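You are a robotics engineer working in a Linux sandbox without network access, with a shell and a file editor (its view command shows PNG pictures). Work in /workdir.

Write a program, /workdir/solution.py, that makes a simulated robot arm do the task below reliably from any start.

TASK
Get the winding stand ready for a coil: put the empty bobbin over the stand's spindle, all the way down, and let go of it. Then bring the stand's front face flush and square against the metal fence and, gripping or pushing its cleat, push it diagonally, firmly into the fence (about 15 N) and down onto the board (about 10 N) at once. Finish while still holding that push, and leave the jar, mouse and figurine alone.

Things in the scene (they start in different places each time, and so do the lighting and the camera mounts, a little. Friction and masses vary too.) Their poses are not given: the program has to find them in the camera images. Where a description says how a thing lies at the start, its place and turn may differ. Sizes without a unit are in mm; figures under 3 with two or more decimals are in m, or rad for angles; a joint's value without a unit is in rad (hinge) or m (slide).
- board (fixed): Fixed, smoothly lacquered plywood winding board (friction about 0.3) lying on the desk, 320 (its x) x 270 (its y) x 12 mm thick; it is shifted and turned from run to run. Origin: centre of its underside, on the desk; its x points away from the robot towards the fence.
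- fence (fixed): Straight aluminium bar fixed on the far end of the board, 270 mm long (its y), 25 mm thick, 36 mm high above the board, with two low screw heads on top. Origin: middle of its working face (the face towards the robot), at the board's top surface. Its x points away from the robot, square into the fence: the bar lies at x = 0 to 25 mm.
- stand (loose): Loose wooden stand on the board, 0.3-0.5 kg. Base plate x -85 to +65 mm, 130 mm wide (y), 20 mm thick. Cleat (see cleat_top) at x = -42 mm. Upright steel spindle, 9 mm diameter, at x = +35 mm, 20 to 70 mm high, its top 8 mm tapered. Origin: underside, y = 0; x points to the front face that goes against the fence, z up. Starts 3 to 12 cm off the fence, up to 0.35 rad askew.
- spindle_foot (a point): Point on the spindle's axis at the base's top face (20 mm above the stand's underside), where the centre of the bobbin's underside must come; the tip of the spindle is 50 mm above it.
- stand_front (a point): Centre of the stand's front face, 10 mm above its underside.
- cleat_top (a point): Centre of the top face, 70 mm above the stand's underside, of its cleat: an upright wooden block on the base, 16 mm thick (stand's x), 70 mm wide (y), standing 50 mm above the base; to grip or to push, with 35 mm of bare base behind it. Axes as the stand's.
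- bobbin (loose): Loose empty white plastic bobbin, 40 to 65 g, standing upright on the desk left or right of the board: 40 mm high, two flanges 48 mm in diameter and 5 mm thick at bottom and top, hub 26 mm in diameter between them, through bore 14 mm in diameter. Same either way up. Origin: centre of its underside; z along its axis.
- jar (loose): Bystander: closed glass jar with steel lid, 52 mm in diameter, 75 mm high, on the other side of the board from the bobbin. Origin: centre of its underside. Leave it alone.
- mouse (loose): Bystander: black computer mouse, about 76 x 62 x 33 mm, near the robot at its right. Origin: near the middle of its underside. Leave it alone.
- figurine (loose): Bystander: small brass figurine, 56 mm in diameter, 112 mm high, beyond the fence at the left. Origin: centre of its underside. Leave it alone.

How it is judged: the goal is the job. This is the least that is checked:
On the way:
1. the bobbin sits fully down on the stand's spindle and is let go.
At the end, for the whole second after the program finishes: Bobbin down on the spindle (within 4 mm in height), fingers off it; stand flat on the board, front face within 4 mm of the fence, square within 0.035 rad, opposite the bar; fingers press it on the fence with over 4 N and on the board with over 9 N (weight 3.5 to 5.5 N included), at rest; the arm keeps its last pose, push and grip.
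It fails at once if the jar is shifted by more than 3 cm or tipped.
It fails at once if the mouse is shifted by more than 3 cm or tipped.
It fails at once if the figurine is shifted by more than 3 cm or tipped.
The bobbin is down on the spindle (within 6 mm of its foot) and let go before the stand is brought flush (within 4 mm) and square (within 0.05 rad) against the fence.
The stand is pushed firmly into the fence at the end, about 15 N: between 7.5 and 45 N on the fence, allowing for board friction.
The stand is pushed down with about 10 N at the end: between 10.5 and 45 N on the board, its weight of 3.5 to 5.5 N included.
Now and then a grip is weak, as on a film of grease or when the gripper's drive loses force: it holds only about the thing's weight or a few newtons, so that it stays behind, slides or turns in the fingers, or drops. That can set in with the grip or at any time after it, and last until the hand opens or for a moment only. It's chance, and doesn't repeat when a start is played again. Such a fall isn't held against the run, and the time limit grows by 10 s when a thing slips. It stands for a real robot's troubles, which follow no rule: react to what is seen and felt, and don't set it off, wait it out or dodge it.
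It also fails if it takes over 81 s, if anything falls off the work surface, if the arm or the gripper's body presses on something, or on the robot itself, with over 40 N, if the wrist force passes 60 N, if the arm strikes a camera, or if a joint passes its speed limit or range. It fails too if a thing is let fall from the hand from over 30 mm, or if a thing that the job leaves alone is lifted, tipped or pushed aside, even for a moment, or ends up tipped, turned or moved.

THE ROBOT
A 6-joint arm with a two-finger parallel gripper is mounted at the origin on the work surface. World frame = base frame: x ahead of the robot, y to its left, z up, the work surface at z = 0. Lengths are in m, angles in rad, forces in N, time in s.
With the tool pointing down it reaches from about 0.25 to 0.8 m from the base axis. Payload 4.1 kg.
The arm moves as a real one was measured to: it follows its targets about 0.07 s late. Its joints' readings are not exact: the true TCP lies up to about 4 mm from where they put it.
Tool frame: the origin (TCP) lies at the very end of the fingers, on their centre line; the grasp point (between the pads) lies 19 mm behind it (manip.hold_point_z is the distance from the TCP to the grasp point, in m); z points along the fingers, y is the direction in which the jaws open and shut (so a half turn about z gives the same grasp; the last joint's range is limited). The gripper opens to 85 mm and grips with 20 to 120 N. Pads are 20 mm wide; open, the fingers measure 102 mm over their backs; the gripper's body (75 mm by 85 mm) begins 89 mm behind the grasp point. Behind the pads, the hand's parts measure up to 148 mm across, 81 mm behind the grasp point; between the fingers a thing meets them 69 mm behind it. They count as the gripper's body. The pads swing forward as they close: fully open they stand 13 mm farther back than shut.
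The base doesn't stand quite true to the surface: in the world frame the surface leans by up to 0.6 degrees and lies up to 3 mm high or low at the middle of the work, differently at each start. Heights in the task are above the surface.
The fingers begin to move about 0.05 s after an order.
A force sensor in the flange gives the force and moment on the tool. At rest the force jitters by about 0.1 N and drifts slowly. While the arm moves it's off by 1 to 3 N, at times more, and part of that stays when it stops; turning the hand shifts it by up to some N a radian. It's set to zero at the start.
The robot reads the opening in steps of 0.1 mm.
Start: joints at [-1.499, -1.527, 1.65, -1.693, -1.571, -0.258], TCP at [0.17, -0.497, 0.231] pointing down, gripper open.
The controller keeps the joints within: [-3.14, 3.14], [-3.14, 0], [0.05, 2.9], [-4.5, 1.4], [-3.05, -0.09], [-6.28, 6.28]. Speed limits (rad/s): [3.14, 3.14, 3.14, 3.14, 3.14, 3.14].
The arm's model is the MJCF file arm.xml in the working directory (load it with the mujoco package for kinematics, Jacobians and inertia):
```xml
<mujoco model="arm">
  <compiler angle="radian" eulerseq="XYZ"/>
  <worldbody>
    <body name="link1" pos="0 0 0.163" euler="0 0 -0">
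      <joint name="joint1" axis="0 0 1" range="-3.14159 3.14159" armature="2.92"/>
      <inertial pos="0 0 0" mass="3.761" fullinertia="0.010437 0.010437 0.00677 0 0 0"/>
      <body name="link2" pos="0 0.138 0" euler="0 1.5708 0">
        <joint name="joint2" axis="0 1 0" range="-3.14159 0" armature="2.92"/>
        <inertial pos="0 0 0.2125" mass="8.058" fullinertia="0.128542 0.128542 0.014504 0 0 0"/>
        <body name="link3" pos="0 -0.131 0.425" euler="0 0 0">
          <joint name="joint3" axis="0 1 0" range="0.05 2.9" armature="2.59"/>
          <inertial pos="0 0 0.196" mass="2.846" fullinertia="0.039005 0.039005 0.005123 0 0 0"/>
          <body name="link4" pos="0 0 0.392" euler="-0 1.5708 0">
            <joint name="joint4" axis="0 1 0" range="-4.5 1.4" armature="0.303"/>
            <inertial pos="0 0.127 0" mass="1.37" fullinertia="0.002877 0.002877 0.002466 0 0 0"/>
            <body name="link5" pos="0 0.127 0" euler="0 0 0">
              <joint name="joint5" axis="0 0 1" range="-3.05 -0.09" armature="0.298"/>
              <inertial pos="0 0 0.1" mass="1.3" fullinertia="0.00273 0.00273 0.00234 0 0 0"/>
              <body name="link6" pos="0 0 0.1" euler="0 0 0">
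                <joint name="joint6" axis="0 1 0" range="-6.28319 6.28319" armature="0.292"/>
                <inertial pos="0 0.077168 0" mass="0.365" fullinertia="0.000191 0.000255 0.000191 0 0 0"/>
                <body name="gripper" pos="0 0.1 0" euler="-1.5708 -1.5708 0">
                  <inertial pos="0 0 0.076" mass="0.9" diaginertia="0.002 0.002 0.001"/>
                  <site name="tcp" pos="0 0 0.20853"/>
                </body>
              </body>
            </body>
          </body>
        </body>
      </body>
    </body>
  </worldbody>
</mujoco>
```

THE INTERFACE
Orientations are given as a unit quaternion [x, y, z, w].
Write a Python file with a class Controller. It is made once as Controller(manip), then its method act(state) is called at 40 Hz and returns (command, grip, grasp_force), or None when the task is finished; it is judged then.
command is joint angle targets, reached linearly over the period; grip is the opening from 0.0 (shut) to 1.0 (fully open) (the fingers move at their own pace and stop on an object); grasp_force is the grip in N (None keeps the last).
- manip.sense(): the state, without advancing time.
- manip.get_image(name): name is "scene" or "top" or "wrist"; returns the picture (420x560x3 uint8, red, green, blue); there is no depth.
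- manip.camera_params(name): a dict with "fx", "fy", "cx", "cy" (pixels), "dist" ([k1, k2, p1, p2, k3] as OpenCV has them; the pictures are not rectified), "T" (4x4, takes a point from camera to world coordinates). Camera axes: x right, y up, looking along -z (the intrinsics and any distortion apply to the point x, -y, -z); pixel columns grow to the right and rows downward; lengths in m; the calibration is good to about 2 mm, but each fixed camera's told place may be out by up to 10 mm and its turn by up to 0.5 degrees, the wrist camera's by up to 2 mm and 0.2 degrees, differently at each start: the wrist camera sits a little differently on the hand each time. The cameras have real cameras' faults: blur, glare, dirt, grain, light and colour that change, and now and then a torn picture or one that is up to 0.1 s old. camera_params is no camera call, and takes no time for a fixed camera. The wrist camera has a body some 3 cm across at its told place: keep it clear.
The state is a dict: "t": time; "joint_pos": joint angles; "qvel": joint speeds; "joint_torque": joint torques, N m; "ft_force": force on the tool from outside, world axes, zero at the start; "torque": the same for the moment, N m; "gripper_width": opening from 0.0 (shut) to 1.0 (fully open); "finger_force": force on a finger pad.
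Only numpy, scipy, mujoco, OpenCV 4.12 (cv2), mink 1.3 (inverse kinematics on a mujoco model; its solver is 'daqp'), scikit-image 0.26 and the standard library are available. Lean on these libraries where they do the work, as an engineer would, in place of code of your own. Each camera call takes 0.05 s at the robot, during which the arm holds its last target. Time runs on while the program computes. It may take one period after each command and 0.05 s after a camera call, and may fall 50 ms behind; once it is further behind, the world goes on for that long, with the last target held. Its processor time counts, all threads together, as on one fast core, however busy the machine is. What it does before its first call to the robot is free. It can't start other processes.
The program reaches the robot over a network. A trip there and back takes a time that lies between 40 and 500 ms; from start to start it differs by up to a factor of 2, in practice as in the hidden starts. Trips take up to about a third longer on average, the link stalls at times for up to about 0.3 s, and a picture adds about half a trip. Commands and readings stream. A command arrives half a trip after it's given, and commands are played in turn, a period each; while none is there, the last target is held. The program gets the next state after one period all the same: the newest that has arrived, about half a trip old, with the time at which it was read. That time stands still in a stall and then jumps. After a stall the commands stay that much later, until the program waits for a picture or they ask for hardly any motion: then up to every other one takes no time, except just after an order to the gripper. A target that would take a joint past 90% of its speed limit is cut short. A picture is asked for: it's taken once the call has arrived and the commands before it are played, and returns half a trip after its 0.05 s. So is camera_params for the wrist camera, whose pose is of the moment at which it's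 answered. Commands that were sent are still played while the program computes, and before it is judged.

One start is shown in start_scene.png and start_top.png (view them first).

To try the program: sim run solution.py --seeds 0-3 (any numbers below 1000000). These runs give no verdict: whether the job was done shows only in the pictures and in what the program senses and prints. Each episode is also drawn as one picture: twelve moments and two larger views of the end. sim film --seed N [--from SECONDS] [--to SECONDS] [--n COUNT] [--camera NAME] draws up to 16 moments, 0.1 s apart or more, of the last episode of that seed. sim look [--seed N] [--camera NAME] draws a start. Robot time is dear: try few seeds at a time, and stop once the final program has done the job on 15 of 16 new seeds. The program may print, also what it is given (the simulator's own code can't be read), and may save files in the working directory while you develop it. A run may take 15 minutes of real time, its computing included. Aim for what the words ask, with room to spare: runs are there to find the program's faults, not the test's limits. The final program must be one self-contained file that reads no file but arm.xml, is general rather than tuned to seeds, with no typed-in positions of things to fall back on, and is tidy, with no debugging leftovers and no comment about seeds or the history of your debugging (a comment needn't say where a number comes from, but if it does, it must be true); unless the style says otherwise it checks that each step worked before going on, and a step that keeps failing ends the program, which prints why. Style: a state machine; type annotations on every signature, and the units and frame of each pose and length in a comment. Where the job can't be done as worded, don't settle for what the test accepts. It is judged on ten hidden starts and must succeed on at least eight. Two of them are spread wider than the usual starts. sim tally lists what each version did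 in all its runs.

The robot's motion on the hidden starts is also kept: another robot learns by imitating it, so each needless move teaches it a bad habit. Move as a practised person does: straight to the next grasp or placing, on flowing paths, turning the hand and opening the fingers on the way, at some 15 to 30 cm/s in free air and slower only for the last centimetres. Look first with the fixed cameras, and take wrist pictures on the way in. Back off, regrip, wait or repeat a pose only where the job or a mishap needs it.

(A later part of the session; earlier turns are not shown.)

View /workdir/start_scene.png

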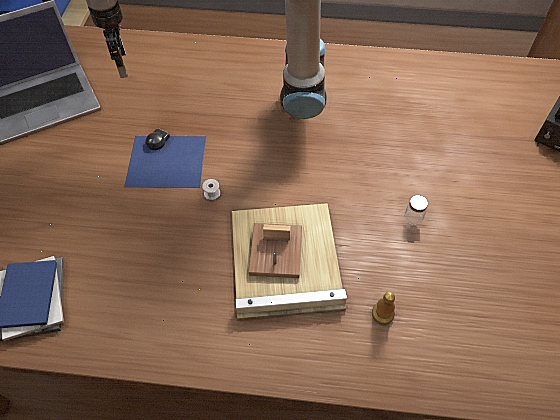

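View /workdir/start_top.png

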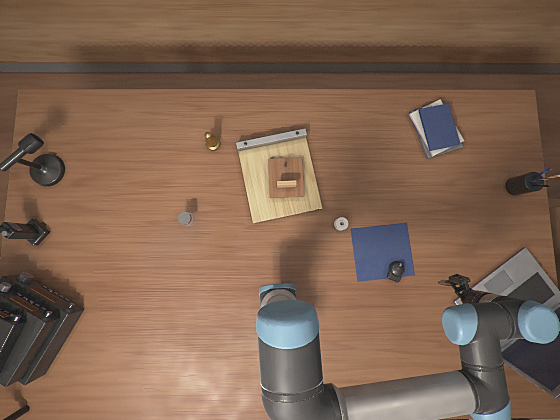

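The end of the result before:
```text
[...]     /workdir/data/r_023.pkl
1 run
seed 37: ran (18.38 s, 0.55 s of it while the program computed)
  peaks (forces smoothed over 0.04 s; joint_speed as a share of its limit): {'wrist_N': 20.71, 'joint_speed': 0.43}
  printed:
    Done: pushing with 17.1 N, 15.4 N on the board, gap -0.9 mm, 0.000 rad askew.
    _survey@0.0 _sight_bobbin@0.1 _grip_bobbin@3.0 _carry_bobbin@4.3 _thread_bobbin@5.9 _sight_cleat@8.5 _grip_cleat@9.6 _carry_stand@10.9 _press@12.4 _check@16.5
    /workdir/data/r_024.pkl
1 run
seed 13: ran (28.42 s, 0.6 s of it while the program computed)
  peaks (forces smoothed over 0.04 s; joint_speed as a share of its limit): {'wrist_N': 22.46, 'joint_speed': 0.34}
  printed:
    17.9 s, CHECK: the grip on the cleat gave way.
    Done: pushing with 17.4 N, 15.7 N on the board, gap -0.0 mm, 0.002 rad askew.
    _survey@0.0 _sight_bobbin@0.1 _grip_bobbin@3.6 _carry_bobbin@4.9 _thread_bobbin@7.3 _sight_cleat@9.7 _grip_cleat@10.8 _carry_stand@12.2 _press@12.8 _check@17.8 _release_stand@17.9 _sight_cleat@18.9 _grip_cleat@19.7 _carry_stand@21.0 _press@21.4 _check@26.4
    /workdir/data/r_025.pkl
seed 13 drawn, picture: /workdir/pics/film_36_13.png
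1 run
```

```bash
cd /workdir; python dev/view.py 22,23,25 press 6 | cut -c1-130; python dev/view.py 21,22,23,24,25 | grep -v "^.. [01] "
```

View /workdir/pics/w.png

```text
22 0 fence_model [636.18  47.07  12.  ] -0.237 1.00
22 0 far_stand_model [483.75 132.    12.  ] 1.504 0.87
22 1 fence_model [642.27  49.    12.  ] -0.233 1.00
22 1 far_stand_model [483.46 134.24  12.  ] 1.510 0.87
22 2 bobbin_model [497.35 370.68  -0.3 ] 0.000 1.00
22 3 held_model [485.62 168.03 110.28] -0.000 0.93
22 3 stand_model [478.01 126.74  13.55] 1.523 0.86
22 4 stand_model [478.15 126.14  13.1 ] 1.525 0.85
22 4 bobbin_model [481.28 161.89  32.82] 0.000 0.90
22 5 bobbin_model [603.49  83.99  39.26] 0.000 0.86
22 5 fence_model [641.31  43.54  13.56] -0.244 1.00
22 6 bobbin_model [617.14  80.06  36.28] -0.000 0.88
22 6 fence_model [641.12  42.7   13.57] -0.245 0.98
_press 15.35 [528.16 102.96  49.1 ] -1.806 [-3.66 -0.88 -0.4 ] [ 0.93  0.23 -4.66] [-0.88 -4.85 -0.09] 15.0 25.6
_press 15.51 [528.16 102.96  49.1 ] -1.806 [-0.47 -0.01 -0.43] [ 0.8   1.11 -4.34] [-0.57 -4.29 -0.11] 15.0 25.6
_press 15.84 [528.54 102.89  48.97] -1.806 [-0.75  0.11 -0.26] [ 0.71  0.79 -4.37] [-0.03 -0.05 -0.01] 15.0 25.6
_press 15.99 [530.89 102.48  48.16] -1.808 [-2.92  0.49  0.49] [ 0.57  0.81 -4.1 ] [-0.09  0.2  -0.02] 15.0 25.6
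_press 16.13 [533.39 102.03  47.3 ] -1.809 [-3.6   0.61  0.75] [ 1.33  1.23 -4.41] [-0.4  -0.06 -0.05] 15.0 25.6
_press 16.29 [535.9  101.58  46.43] -1.811 [-3.48  0.59  0.66] [ 1.44  0.88 -4.57] [-0.69 -0.18 -0.05] 15.0 25.6
_press 16.44 [538.4  101.13  45.57] -1.812 [-3.45  0.59  0.69] [ 0.09  1.02 -3.53] [-0.08  0.05  0.02] 15.0 25.8
_press 16.59 [540.9  100.69  44.7 ] -1.814 [-3.3   0.61  0.86] [-0.14  0.22 -1.23] [0.17 2.13 0.07] 15.0 26.0
_press 16.74 [542.45 100.4   44.17] -1.815 [-2.14  0.48  0.78] [-1.17  0.32  1.48] [1.36 5.42 0.11] 15.0 25.9
_press 16.89 [542.7  100.28  44.11] -1.814 [-0.97  0.09  0.11] [-13.1   -1.58   9.88] [ 9.28 11.73  0.61] 15.0 26.0
_press 17.04 [542.68  99.87  44.14] -1.811 [-0.9   0.42 -0.02] [-16.66  -1.71  11.44] [15.45 15.48  0.95] 15.0 26.8
_press 17.19 [542.64  99.44  44.16] -1.807 [-0.77  0.53  0.  ] [-14.54  -1.04  10.11] [14.59 14.9   0.86] 15.0 26.3
_press 17.34 [542.63  99.08  44.17] -1.803 [-0.69  0.47  0.02] [-12.18  -0.9    8.47] [12.57 13.15  0.73] 15.0 25.7
_press 17.49 [542.67  98.83  44.17] -1.801 [-0.69  0.46  0.01] [-10.94   0.62   7.44] [11.41 11.87  0.5 ] 15.0 25.5
_press 17.62 [542.76  98.76  44.17] -1.801 [-0.75  0.42  0.01] [-11.64   2.15   7.9 ] [12.08 12.09  0.21] 15.0 25.7
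_press 17.78 [542.84  98.74  44.16] -1.801 [-0.82  0.41  0.  ] [-12.45   2.7    8.4 ] [12.89 12.47  0.13] 15.0 25.9
_press 17.94 [542.9   98.72  44.15] -1.801 [-0.88  0.41 -0.01] [-13.57   2.54   9.16] [13.52 13.02  0.16] 15.0 26.1
_press 18.08 [542.96  98.71  44.15] -1.801 [-0.95  0.4  -0.05] [-14.37   2.53   9.59] [14.39 13.67  0.19] 15.0 26.2
_press 18.24 [543.01  98.7   44.15] -1.801 [-0.97  0.41 -0.06] [-15.06   2.24   9.92] [15.09 13.97  0.24] 15.0 26.4
_press 18.39 [543.05  98.68  44.14] -1.801 [-1.01  0.43 -0.06] [-15.42   2.34  10.03] [15.63 14.12  0.26] 15.0 26.5
_press 18.54 [543.07  98.66  44.14] -1.801 [-1.02  0.44 -0.05] [-16.04   2.45  10.26] [16.12 14.64  0.27] 15.0 26.7
_press 18.69 [543.1   98.64  44.14] -1.800 [-1.04  0.44 -0.08] [-16.21   2.21  10.36] [16.33 14.78  0.27] 15.0 26.8
_press 18.83 [543.12  98.63  44.14] -1.800 [-1.07  0.47 -0.07] [-16.3    2.55  10.71] [16.72 14.86  0.26] 15.0 26.8
23 0 fence_model [628.22 -69.53  12.  ] -0.022 1.00
23 0 far_stand_model [482.6  -55.73  12.  ] -0.070 0.93
23 1 fence_model [610.48 -76.69  12.  ] -0.005 1.00
23 1 far_stand_model [482.23 -55.38  12.  ] -0.079 0.74
23 2 bobbin_model [503.67 333.64   1.91] 0.000 0.95
23 3 held_model [515.87 -57.8  107.91] -0.000 0.93
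23 3 stand_model [481.14 -55.13  10.9 ] -0.065 0.81
23 4 stand_model [482.31 -55.33  11.11] -0.065 0.84
23 4 bobbin_model [518.3  -59.04  33.7 ] -0.000 0.98
23 4 fence_model [622.16 -63.88  10.9 ] -0.025 1.00
23 5 bobbin_model [583.   -58.52  39.35] 0.000 0.77
23 5 fence_model [621.63 -72.7   10.91] -0.024 1.00
23 6 bobbin_model [589.49 -58.93  35.45] 0.000 0.75
23 6 fence_model [621.59 -72.71  10.93] -0.024 0.98
_press 14.56 [505.33 -55.51  47.11] -1.596 [-7.43  0.4  -0.39] [ 1.42 -0.81 -5.31] [-1.03 -5.1   0.06] 15.0 25.5
_press 14.88 [505.33 -55.51  47.11] -1.596 [-0.39  0.13 -0.44] [ 0.41 -0.51 -4.94] [-0.89 -5.01  0.02] 15.0 25.5
_press 15.03 [506.27 -55.54  46.46] -1.596 [-1.32  0.18  0.24] [ 0.32 -0.08 -4.75] [ 0.02  0.14 -0.  ] 15.0 25.5
_press 15.18 [508.49 -55.63  44.92] -1.595 [-2.69  0.22  1.24] [ 0.23 -0.41 -5.02] [-0.07  0.02  0.02] 15.0 25.5
_press 15.33 [510.7  -55.72  43.37] -1.595 [-2.75  0.24  1.27] [ 0.22 -0.26 -4.82] [0.01 0.32 0.01] 15.0 25.5
_press 15.48 [512.44 -55.79  42.16] -1.595 [-2.28  0.22  0.91] [ 0.25 -0.6  -5.29] [-0.05  0.05  0.03] 15.0 25.5
_press 15.63 [512.53 -55.8   41.95] -1.595 [-0.83 -0.14  0.01] [-10.83  -2.8    5.47] [6.76 6.77 0.31] 15.0 26.0
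_press 15.78 [512.62 -56.01  41.92] -1.593 [-0.82 -0.08 -0.07] [-12.37  -3.09   6.95] [12.19 11.69  0.63] 15.0 26.9
_press 15.93 [512.69 -56.28  41.9 ] -1.590 [-0.81 -0.05 -0.05] [-12.72  -3.32   6.72] [12.71 11.62  0.65] 15.0 26.9
_press 16.07 [512.75 -56.5   41.88] -1.588 [-0.81  0.04 -0.03] [-12.63  -2.39   7.03] [12.79 11.99  0.54] 15.0 26.9
_press 16.23 [512.82 -56.6   41.86] -1.587 [-0.87  0.05 -0.08] [-13.9   -0.86   7.82] [13.79 12.62  0.3 ] 15.0 27.2
_press 16.38 [512.87 -56.61  41.85] -1.587 [-0.92  0.03 -0.08] [-14.51   0.23   8.48] [14.62 13.45  0.12] 15.0 27.6
_press 16.53 [512.91 -56.61  41.85] -1.587 [-0.96  0.02 -0.11] [-15.24   0.33   9.2 ] [15.44 14.08  0.11] 15.0 27.9
_press 16.68 [512.95 -56.61  41.85] -1.587 [-0.97  0.03 -0.11] [-16.01  -0.26   9.28] [15.88 14.3   0.1 ] 15.0 28.1
_press 16.83 [512.98 -56.61  41.84] -1.587 [-1.    0.04 -0.11] [-16.25   0.27  10.02] [16.42 14.8   0.08] 15.0 28.3
_press 16.98 [513.   -56.61  41.84] -1.587 [-1.    0.06 -0.12] [-16.84   0.4    9.78] [16.96 14.81  0.1 ] 15.0 28.4
25 0 fence_model [570.68 141.22  12.  ] -0.132 0.99
25 0 far_stand_model [443.51 166.98  12.  ] -0.057 0.81
25 1 fence_model [558.93 135.01  12.  ] -0.135 1.00
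25 1 far_stand_model [443.5 168.5  12. ] -0.049 0.66
25 2 bobbin_model [ 387.84 -284.85    0.87] -0.000 0.95
25 3 held_model [479.19 165.73 108.16] 0.000 0.97
25 3 stand_model [441.49 161.76  11.93] -0.062 0.89
25 4 stand_model [440.39 162.15  12.72] -0.060 0.89
25 4 bobbin_model [476.75 159.71  33.06] -0.000 0.99
25 4 fence_model [562.97 131.8   11.93] -0.136 0.94
25 5 bobbin_model [525.25 150.02  40.55] -0.000 0.96
25 5 fence_model [561.74 131.75  11.94] -0.136 0.93
25 7 stand_model [498.37 153.42  11.65] -0.138 0.77
25 7 bobbin_model [534.2  148.32  32.53] -0.000 0.97
25 7 fence_model [561.58 131.64  11.94] -0.137 0.94
25 8 bobbin_model [523.77 150.27  40.09] -0.000 0.96
25 8 fence_model [561.89 131.79  11.94] -0.135 0.93
25 9 bobbin_model [533.17 149.19  33.91] 0.000 0.96
25 9 fence_model [561.79 131.68  11.95] -0.136 0.89
_press 12.93 [448.77 160.24  48.72] 1.435 [-0.3  -0.07 -0.35] [ 4.49 -2.02 -3.17] [-5.39 -3.39  0.27] 15.0 26.7
_press 13.22 [448.81 160.23  48.69] 1.435 [-0.33 -0.02 -0.26] [ 4.87 -1.63 -3.21] [-0.  0.  0.] 15.0 26.7
_press 13.38 [450.36 160.03  47.45] 1.435 [-1.81  0.19  0.88] [ 4.52 -1.78 -2.82] [0.15 0.02 0.01] 15.0 26.7
_press 13.51 [452.46 159.76  45.77] 1.435 [-2.65  0.3   1.63] [ 4.54 -2.29 -3.26] [ 0.26 -0.06  0.03] 15.0 26.7
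_press 13.51 [454.5  159.5   44.13] 1.435 [-4.7   0.56  3.27] [ 4.54 -2.29 -3.26] [ 0.12 -0.06  0.05] 15.0 26.7
_press 13.82 [455.01 159.44  43.65] 1.435 [-3.34  0.39  2.22] [ 4.48 -2.11 -2.87] [0.2  0.06 0.02] 15.0 26.7
_press 13.97 [455.01 159.44  43.2 ] 1.435 [-1.4   0.13  1.12] [ 4.66 -1.81 -3.27] [ 0.24 -0.35  0.  ] 15.0 26.7
_press 14.12 [455.01 159.44  42.75] 1.435 [-0.36 -0.02  0.64] [ 4.68 -2.   -3.51] [ 0.03 -0.27  0.01] 15.0 26.7
_press 14.27 [455.01 159.44  42.3 ] 1.435 [-0.32 -0.    0.66] [ 4.86 -2.14 -3.44] [-0.13 -0.41  0.01] 15.0 26.7
_press 14.43 [455.01 159.44  41.85] 1.435 [-0.3  -0.01  0.66] [ 5.28 -2.17 -3.71] [-0.29 -0.49  0.01] 15.0 26.7
_press 14.57 [455.01 159.44  41.4 ] 1.435 [-0.32 -0.    0.66] [ 5.32 -1.64 -4.42] [-0.46 -0.86 -0.02] 15.0 26.7
_press 14.72 [455.01 159.44  40.95] 1.435 [-0.26  0.    0.74] [ 4.65 -1.88 -2.74] [-0.12  0.17  0.01] 15.0 26.9
_press 14.88 [455.07 159.43  40.56] 1.435 [-0.08  0.02  0.94] [ 2.59 -1.97  4.18] [1.45 5.43 0.05] 15.0 27.7
_press 15.03 [455.39 159.38  40.5 ] 1.435 [-0.16  0.09  0.92] [ 0.31 -2.44 11.85] [ 3.5  13.31  0.08] 15.0 28.6
_press 15.18 [455.67 159.35  40.52] 1.435 [-0.12  0.13  0.83] [-1.51 -2.16 18.31] [ 5.57 20.34  0.11] 15.0 29.3
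_press 15.32 [455.92 159.31  40.58] 1.435 [0.21 0.17 0.8 ] [-1.05 -1.63 17.04] [ 5.58 20.9   0.01] 15.0 29.3
_press 15.47 [456.15 159.28  40.64] 1.435 [0.07 0.19 0.74] [-3.93 -1.59 19.41] [ 8.1  22.1   0.08] 15.0 29.5
_press 15.62 [456.37 159.25  40.8 ] 1.435 [-0.1   0.21  0.58] [-5.71 -1.48 19.91] [10.07 22.97  0.11] 15.0 29.5
_press 15.78 [456.6  159.22  41.02] 1.435 [-0.26  0.19  0.39] [-5.57 -1.8  17.01] [10.26 21.05  0.16] 15.0 29.2
_press 15.93 [456.8  159.19  41.18] 1.435 [-0.4   0.2   0.27] [-5.42 -1.78 14.15] [10.05 17.86  0.2 ] 15.0 28.8
_press 16.07 [456.97 159.17  41.29] 1.435 [-0.55  0.19  0.17] [-6.17 -1.89 12.93] [10.69 16.51  0.24] 15.0 28.6
_press 16.23 [457.12 159.14  41.38] 1.435 [-0.67  0.21  0.09] [-7.39 -1.59 12.7 ] [11.6  15.87  0.27] 15.0 28.4
_press 16.38 [457.24 159.1   41.44] 1.435 [-0.76  0.23  0.04] [-8.25 -1.18 12.54] [12.72 15.62  0.29] 15.0 28.3
_press 16.52 [457.34 159.07  41.49] 1.435 [-0.84  0.27 -0.  ] [-8.91 -1.09 12.41] [13.48 15.58  0.26] 15.0 28.2
_press 16.68 [457.42 159.06  41.53] 1.435 [-0.91  0.26 -0.04] [-9.7  -1.05 12.23] [14.32 15.48  0.25] 15.0 28.1
_press 16.82 [457.49 159.04  41.57] 1.435 [-0.97  0.28 -0.06] [-10.36  -0.88  12.37] [14.9  15.56  0.25] 15.0 28.0
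_press 16.98 [457.55 159.03  41.6 ] 1.435 [-1.02  0.28 -0.1 ] [-10.8   -1.2   12.48] [15.22 15.76  0.27] 15.0 27.9
_press 17.12 [457.6  159.01  41.63] 1.435 [-1.06  0.31 -0.11] [-11.3   -0.87  12.15] [15.9  15.45  0.25] 15.0 27.8
_press 17.27 [457.64 159.01  41.65] 1.435 [-1.1   0.29 -0.13] [-11.88  -0.37  12.3 ] [16.37 15.71  0.24] 15.0 27.8
_press 17.43 [457.67 159.    41.66] 1.435 [-1.11  0.31 -0.14] [-11.95  -0.93  12.18] [16.42 15.49  0.25] 15.0 27.7
_press 17.57 [457.69 159.    41.67] 1.435 [-1.14  0.31 -0.15] [-12.08  -0.74  12.4 ] [16.8  15.46  0.23] 15.0 27.7
_press 17.65 [457.7  159.    41.68] 1.435 [-1.15  0.31 -0.17] [-12.42  -0.74  12.67] [17.12 15.87  0.25] 15.0 27.7
_press 21.51 [447.45 160.45  47.65] 1.434 [-0.25  0.01 -0.24] [ 5.29 -1.88 -3.99] [-0.05 -0.54  0.01] 15.0 25.2
_press 22.03 [447.49 160.44  47.63] 1.434 [-0.34 -0.   -0.26] [ 5.63 -1.95 -3.44] [-0.  0.  0.] 15.0 25.2
_press 22.18 [449.14 160.17  46.55] 1.434 [-1.97  0.24  0.76] [ 5.56 -1.9  -3.66] [-0.08 -0.18  0.  ] 15.0 25.2
_press 22.33 [451.38 159.81  45.09] 1.435 [-2.58  0.35  1.21] [ 5.19 -1.64 -3.46] [ 0.31  0.02 -0.03] 15.0 25.2
_press 22.48 [453.62 159.45  43.62] 1.435 [-2.59  0.35  1.2 ] [ 5.17 -1.52 -2.87] [ 0.42  0.19 -0.05] 15.0 25.2
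_press 22.63 [455.1  159.21  42.66] 1.436 [-1.83  0.24  0.69] [ 4.49 -2.07 -4.19] [ 0.81 -0.27 -0.03] 15.0 25.2
_press 22.78 [455.11 159.21  42.35] 1.436 [-0.39 -0.02  0.02] [ 5.34 -1.5  -4.16] [ 0.14 -0.75 -0.04] 15.0 25.2
_press 22.93 [455.11 159.21  41.9 ] 1.436 [-0.34 -0.03  0.14] [ 4.97 -1.91 -3.37] [ 0.23 -0.19 -0.01] 15.0 25.2
_press 23.07 [455.11 159.21  41.45] 1.436 [-0.32 -0.01  0.21] [ 5.55 -1.39 -3.99] [ 0.18 -0.35 -0.05] 15.0 25.2
_press 23.07 [455.11 159.21  41.45] 1.436 [-0.32 -0.01  0.21] [ 5.55 -1.39 -3.99] [-0.03 -0.53 -0.08] 15.0 25.2
_press 23.38 [455.11 159.21  41.  ] 1.436 [-0.26 -0.01  0.23] [ 4.72 -1.65 -2.77] [ 0.79  0.52 -0.03] 15.0 25.3
_press 23.53 [455.11 159.21  40.55] 1.436 [-0.2   0.01  0.47] [ 4.33 -1.84 -1.76] [ 1.05  1.46 -0.03] 15.0 25.4
_press 23.68 [455.16 159.2   40.16] 1.436 [-0.06  0.02  0.68] [ 2.62 -1.93  5.08] [2.37 6.4  0.01] 15.0 26.2
_press 23.71 [455.22 159.19  40.15] 1.436 [-0.06  0.02  0.69] [ 2.3  -2.42  6.56] [ 3.05 10.02  0.07] 15.0 26.4
_press 23.98 [455.4  159.17  40.14] 1.436 [0.13 0.07 0.63] [ 0.03 -2.24 13.16] [ 5.3  16.46  0.06] 15.1 27.2
_press 24.13 [455.67 159.13  40.15] 1.436 [0.05 0.11 0.62] [-0.02 -1.96 12.82] [ 5.4  16.5   0.04] 15.1 27.2
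_press 24.27 [455.93 159.09  40.16] 1.436 [0.04 0.13 0.61] [-0.31 -1.77 12.63] [ 5.43 16.17  0.02] 15.1 27.2
_press 24.43 [456.18 159.06  40.17] 1.436 [-0.02  0.15  0.61] [-2.17 -2.17 14.46] [ 6.78 17.31  0.04] 15.1 27.4
_press 24.58 [456.4  159.03  40.3 ] 1.436 [-0.18  0.16  0.45] [-5.36 -2.31 17.1 ] [ 9.9  20.08  0.14] 15.1 27.7
_press 24.73 [456.6  159.    40.47] 1.436 [-0.29  0.15  0.33] [-5.63 -1.85 14.87] [10.76 18.97  0.2 ] 15.0 27.3
_press 24.88 [456.77 158.98  40.58] 1.436 [-0.42  0.15  0.21] [-5.99 -2.53 12.81] [10.97 16.78  0.27] 15.0 27.1
_press 25.03 [456.91 158.94  40.67] 1.436 [-0.52  0.16  0.15] [-6.37 -1.88 11.91] [11.53 15.75  0.26] 15.0 26.9
_press 25.18 [457.04 158.9   40.73] 1.436 [-0.61  0.2   0.11] [-7.11 -2.24 12.17] [12.15 15.54  0.31] 15.0 26.7
_press 25.33 [457.14 158.85  40.78] 1.437 [-0.7   0.24  0.06] [-8.21 -1.25 11.97] [13.21 15.33  0.27] 15.0 26.6
_press 25.48 [457.23 158.83  40.83] 1.437 [-0.77  0.25  0.03] [-9.04 -1.59 11.88] [13.9  15.36  0.26] 15.0 26.5
_press 25.63 [457.3  158.82  40.86] 1.437 [-0.83  0.24 -0.  ] [-9.6  -1.62 12.22] [14.82 15.49  0.25] 15.0 26.4
_press 25.77 [457.36 158.8   40.89] 1.437 [-0.88  0.26 -0.03] [-10.15  -1.42  11.86] [15.3  15.46  0.25] 15.0 26.3
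_press 25.93 [457.41 158.8   40.91] 1.437 [-0.92  0.27 -0.04] [-10.68  -1.4   12.1 ] [15.85 15.3   0.24] 15.0 26.2
_press 26.08 [457.45 158.79  40.93] 1.437 [-0.96  0.28 -0.08] [-11.14  -1.27  11.79] [16.33 15.51  0.23] 15.0 26.2
_press 26.23 [457.48 158.78  40.95] 1.437 [-0.98  0.28 -0.07] [-11.25  -1.04  11.84] [16.63 15.5   0.23] 15.0 26.1
_press 26.38 [457.5  158.78  40.96] 1.437 [-0.99  0.27 -0.09] [-11.9   -0.94  12.39] [16.97 15.72  0.23] 15.0 26.1
21 2 bobbin_model [ 470.8  -365.03    2.04] 0.000 0.98
21 3 held_model [508.8  129.61 108.73] -0.000 0.96
21 3 stand_model [500.61  89.94  12.32] 1.306 0.98
21 4 stand_model [500.12  88.88  12.49] 1.308 0.86
21 4 bobbin_model [511.13 123.18  31.11] -0.000 0.98
21 4 fence_model [594.25  17.36  12.32] -0.224 0.89
21 5 bobbin_model [563.3   59.41  38.17] 0.000 0.76
21 5 fence_model [595.7   23.26  12.31] -0.216 1.00
21 6 bobbin_model [573.11  56.74  32.59] 0.000 0.68
21 6 fence_model [594.96  19.7   12.3 ] -0.215 0.98
22 2 bobbin_model [497.35 370.68  -0.3 ] 0.000 1.00
22 3 held_model [485.62 168.03 110.28] -0.000 0.93
22 3 stand_model [478.01 126.74  13.55] 1.523 0.86
22 4 stand_model [478.15 126.14  13.1 ] 1.525 0.85
22 4 bobbin_model [481.28 161.89  32.82] 0.000 0.90
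22 5 bobbin_model [603.49  83.99  39.26] 0.000 0.86
22 5 fence_model [641.31  43.54  13.56] -0.244 1.00
22 6 bobbin_model [617.14  80.06  36.28] -0.000 0.88
22 6 fence_model [641.12  42.7   13.57] -0.245 0.98
23 2 bobbin_model [503.67 333.64   1.91] 0.000 0.95
23 3 held_model [515.87 -57.8  107.91] -0.000 0.93
23 3 stand_model [481.14 -55.13  10.9 ] -0.065 0.81
23 4 stand_model [482.31 -55.33  11.11] -0.065 0.84
23 4 bobbin_model [518.3  -59.04  33.7 ] -0.000 0.98
23 4 fence_model [622.16 -63.88  10.9 ] -0.025 1.00
23 5 bobbin_model [583.   -58.52  39.35] 0.000 0.77
23 5 fence_model [621.63 -72.7   10.91] -0.024 1.00
23 6 bobbin_model [589.49 -58.93  35.45] 0.000 0.75
23 6 fence_model [621.59 -72.71  10.93] -0.024 0.98
24 2 bobbin_model [ 407.34 -348.56    1.31] 0.000 0.83
24 3 held_model [ 502.27 -132.93  107.07] -0.000 0.90
24 3 stand_model [ 490.5  -103.7     9.89] -1.241 0.80
24 4 stand_model [ 490.76 -103.53    9.42] -1.244 0.80
24 4 bobbin_model [ 503.65 -137.65   30.74] 0.000 0.94
24 4 fence_model [596.83 -85.87   9.9 ] 0.118 0.89
24 5 bobbin_model [556.9  -84.18  37.58] -0.000 0.85
24 5 fence_model [597.88 -85.58   9.89] 0.120 0.87
24 6 bobbin_model [567.87 -83.59  30.99] -0.000 0.87
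24 6 fence_model [597.63 -85.51   9.88] 0.116 0.89
25 2 bobbin_model [ 387.84 -284.85    0.87] -0.000 0.95
25 3 held_model [479.19 165.73 108.16] 0.000 0.97
25 3 stand_model [441.49 161.76  11.93] -0.062 0.89
25 4 stand_model [440.39 162.15  12.72] -0.060 0.89
25 4 bobbin_model [476.75 159.71  33.06] -0.000 0.99
25 4 fence_model [562.97 131.8   11.93] -0.136 0.94
25 5 bobbin_model [525.25 150.02  40.55] -0.000 0.96
25 5 fence_model [561.74 131.75  11.94] -0.136 0.93
25 7 stand_model [498.37 153.42  11.65] -0.138 0.77
25 7 bobbin_model [534.2  148.32  32.53] -0.000 0.97
25 7 fence_model [561.58 131.64  11.94] -0.137 0.94
25 8 bobbin_model [523.77 150.27  40.09] -0.000 0.96
25 8 fence_model [561.89 131.79  11.94] -0.135 0.93
25 9 bobbin_model [533.17 149.19  33.91] 0.000 0.96
25 9 fence_model [561.79 131.68  11.95] -0.136 0.89
```

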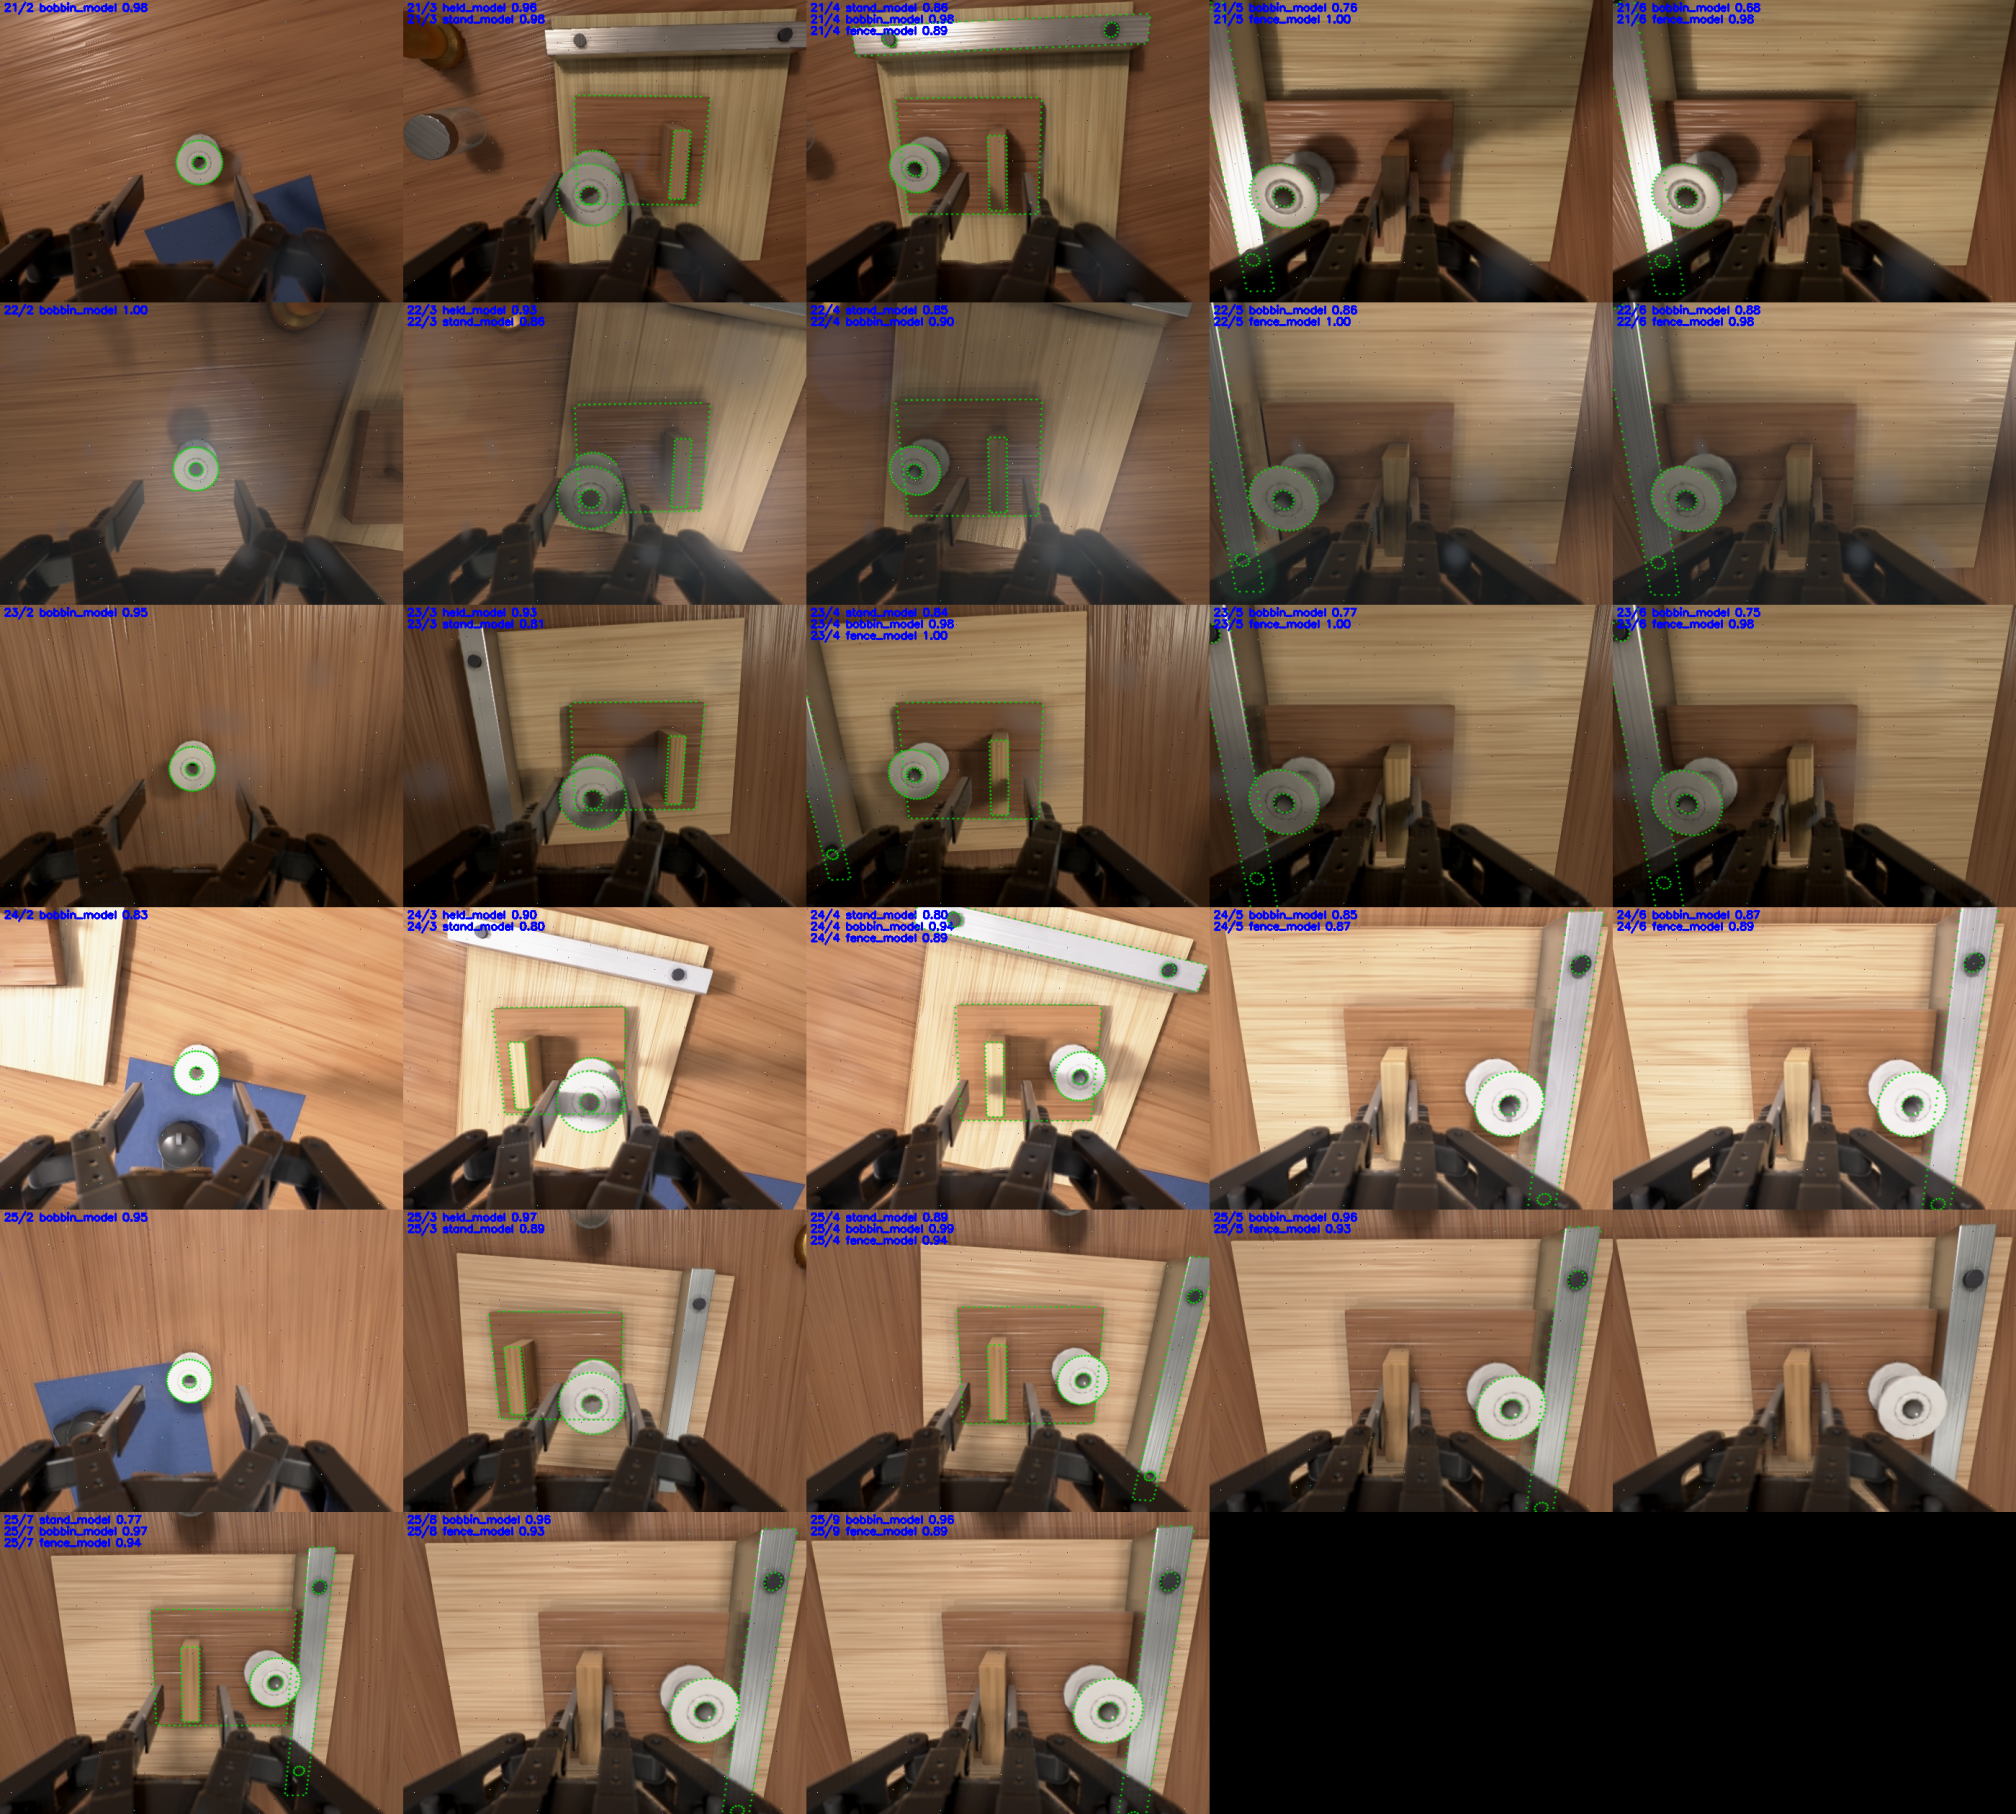

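```bash
cd /workdir; python - <<'E'
import pickle,numpy as np,cv2,glob
np.set_printoptions(precision=1,suppress=True,linewidth=200)
log=pickle.load(open('data/r_023.pkl','rb'))[0]
k=np.argmax([np.linalg.norm(l[1]['ft_force']) for l in log])
for l in log[k-30:k+6:2]: print(l[0],'%.2f'%l[1]['t'],l[2][:3]*1e3,l[3][2,3]*1e3,l[1]['ft_force'])
for f in sorted(glob.glob('data/r_*.pkl'))[15:]:
    log,pics,fits=pickle.load(open(f,'rb')); L=[l for l in log if 'thread' in l[0]]; z0=L[5][1]['ft_force'][2]
    st=[x for x in fits if x[1]=='stand_model'][0][3]; h=[x for x in fits if x[1]=='held_model'][-1][3]
    c=[l[3][2,3] for l in L[10:] if l[1]['ft_force'][2]-z0>2.5]
    print(f,'contact - predicted', '%.1f'%(1e3*(c[0]-(L[5][2][2]+st[2]+.02-h[2]))) if c else None,'peak %.0f'%max(l[1]['ft_force'][2] for l in L))
im=np.full((900,1500,3),255,np.uint8)
for r,n in enumerate((21,22,24)):
    log=pickle.load(open('data/r_%03d.pkl'%n,'rb'))[0]; t=np.array([l[1]['t'] for l in log]); P=np.array([l[3][:3,3] for l in log])
    v=np.linalg.norm(np.array([l[2][:3] for l in log])[1:]-np.array([l[2][:3] for l in log])[:-1],axis=1)/.025; o=r*300+280
    cv2.polylines(im,[np.int32(np.c_[t[1:]*30,o-v*700])],0,(255,0,0)); cv2.polylines(im,[np.int32(np.c_[1150+P[:,1]*900,o-P[:,2]*1100])],0,(0,0,255))
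cv2.imwrite('pics/w.png',im)
E
```

View /workdir/pics/w.png

```text
_thread_bobbin 10.32 [517.5 -57.8  48.3] 51.1297177253717 [ 0.1  0.2 -1.2]
_thread_bobbin 10.38 [517.5 -57.8  48. ] 50.267480120376824 [ 0.  -0.7 -1.2]
_thread_bobbin 10.43 [517.5 -57.8  47.7] 49.895588060214294 [ 0.7 -0.9 -0.7]
_thread_bobbin 10.47 [517.5 -57.8  47.4] 49.64942952255158 [ 0.  -0.4 -0.7]
_thread_bobbin 10.53 [517.5 -57.8  47.1] 49.38550952404577 [ 0.3 -0.8 -0.7]
_thread_bobbin 10.57 [517.5 -57.8  46.8] 49.105748107382965 [ 0.2 -1.  -0.4]
_thread_bobbin 10.62 [517.5 -57.8  46.5] 48.80264018483116 [ 0.4 -0.3 -0.8]
_thread_bobbin 10.68 [517.5 -57.8  46.2] 48.55269340331639 [-0.3 -0.1  2.3]
_thread_bobbin 10.72 [517.5 -57.8  45.9] 48.42714427679567 [-1.8  0.5  7.1]
_thread_bobbin 10.78 [517.5 -57.8  45.9] 48.36860986501218 [-2.6  0.9 11.7]
_thread_bobbin 10.82 [517.5 -57.8  45.9] 48.31862731153891 [-4.   1.  16.1]
_thread_bobbin 10.88 [517.5 -57.8  45.9] 48.2641592763092 [-5.2  1.4 20. ]
_thread_bobbin 10.93 [517.5 -57.8  45.9] 48.19843418439204 [-6.3  1.8 24.1]
_thread_bobbin 10.97 [517.5 -57.8  45.9] 48.112977660020015 [-7.7  2.6 28.5]
_thread_bobbin 11.03 [517.5 -57.8  45.9] 48.06726538920309 [-8.9  2.8 32.8]
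_thread_bobbin 11.07 [517.5 -57.8  45.9] 48.01074882695872 [-9.8  2.8 37. ]
_thread_bobbin 11.12 [517.5 -57.8  45.9] 47.05029738659155 [-0.1 -0.6 -0.3]
_sight_cleat 11.18 [517.5 -57.8  46. ] 46.258326577476275 [-0.1 -0.9  0.1]
data/r_015.pkl contact - predicted -1.5 peak 19
data/r_016.pkl contact - predicted -1.0 peak 18
data/r_017.pkl contact - predicted -1.1 peak 17
data/r_018.pkl contact - predicted -1.0 peak 20
data/r_019.pkl contact - predicted -1.4 peak 18
data/r_020.pkl contact - predicted -1.4 peak 22
data/r_021.pkl contact - predicted -1.3 peak 21
data/r_022.pkl contact - predicted -1.4 peak 22
data/r_023.pkl contact - predicted 0.5 peak 37
data/r_024.pkl contact - predicted -0.7 peak 16
data/r_025.pkl contact - predicted 0.8 peak 16
```

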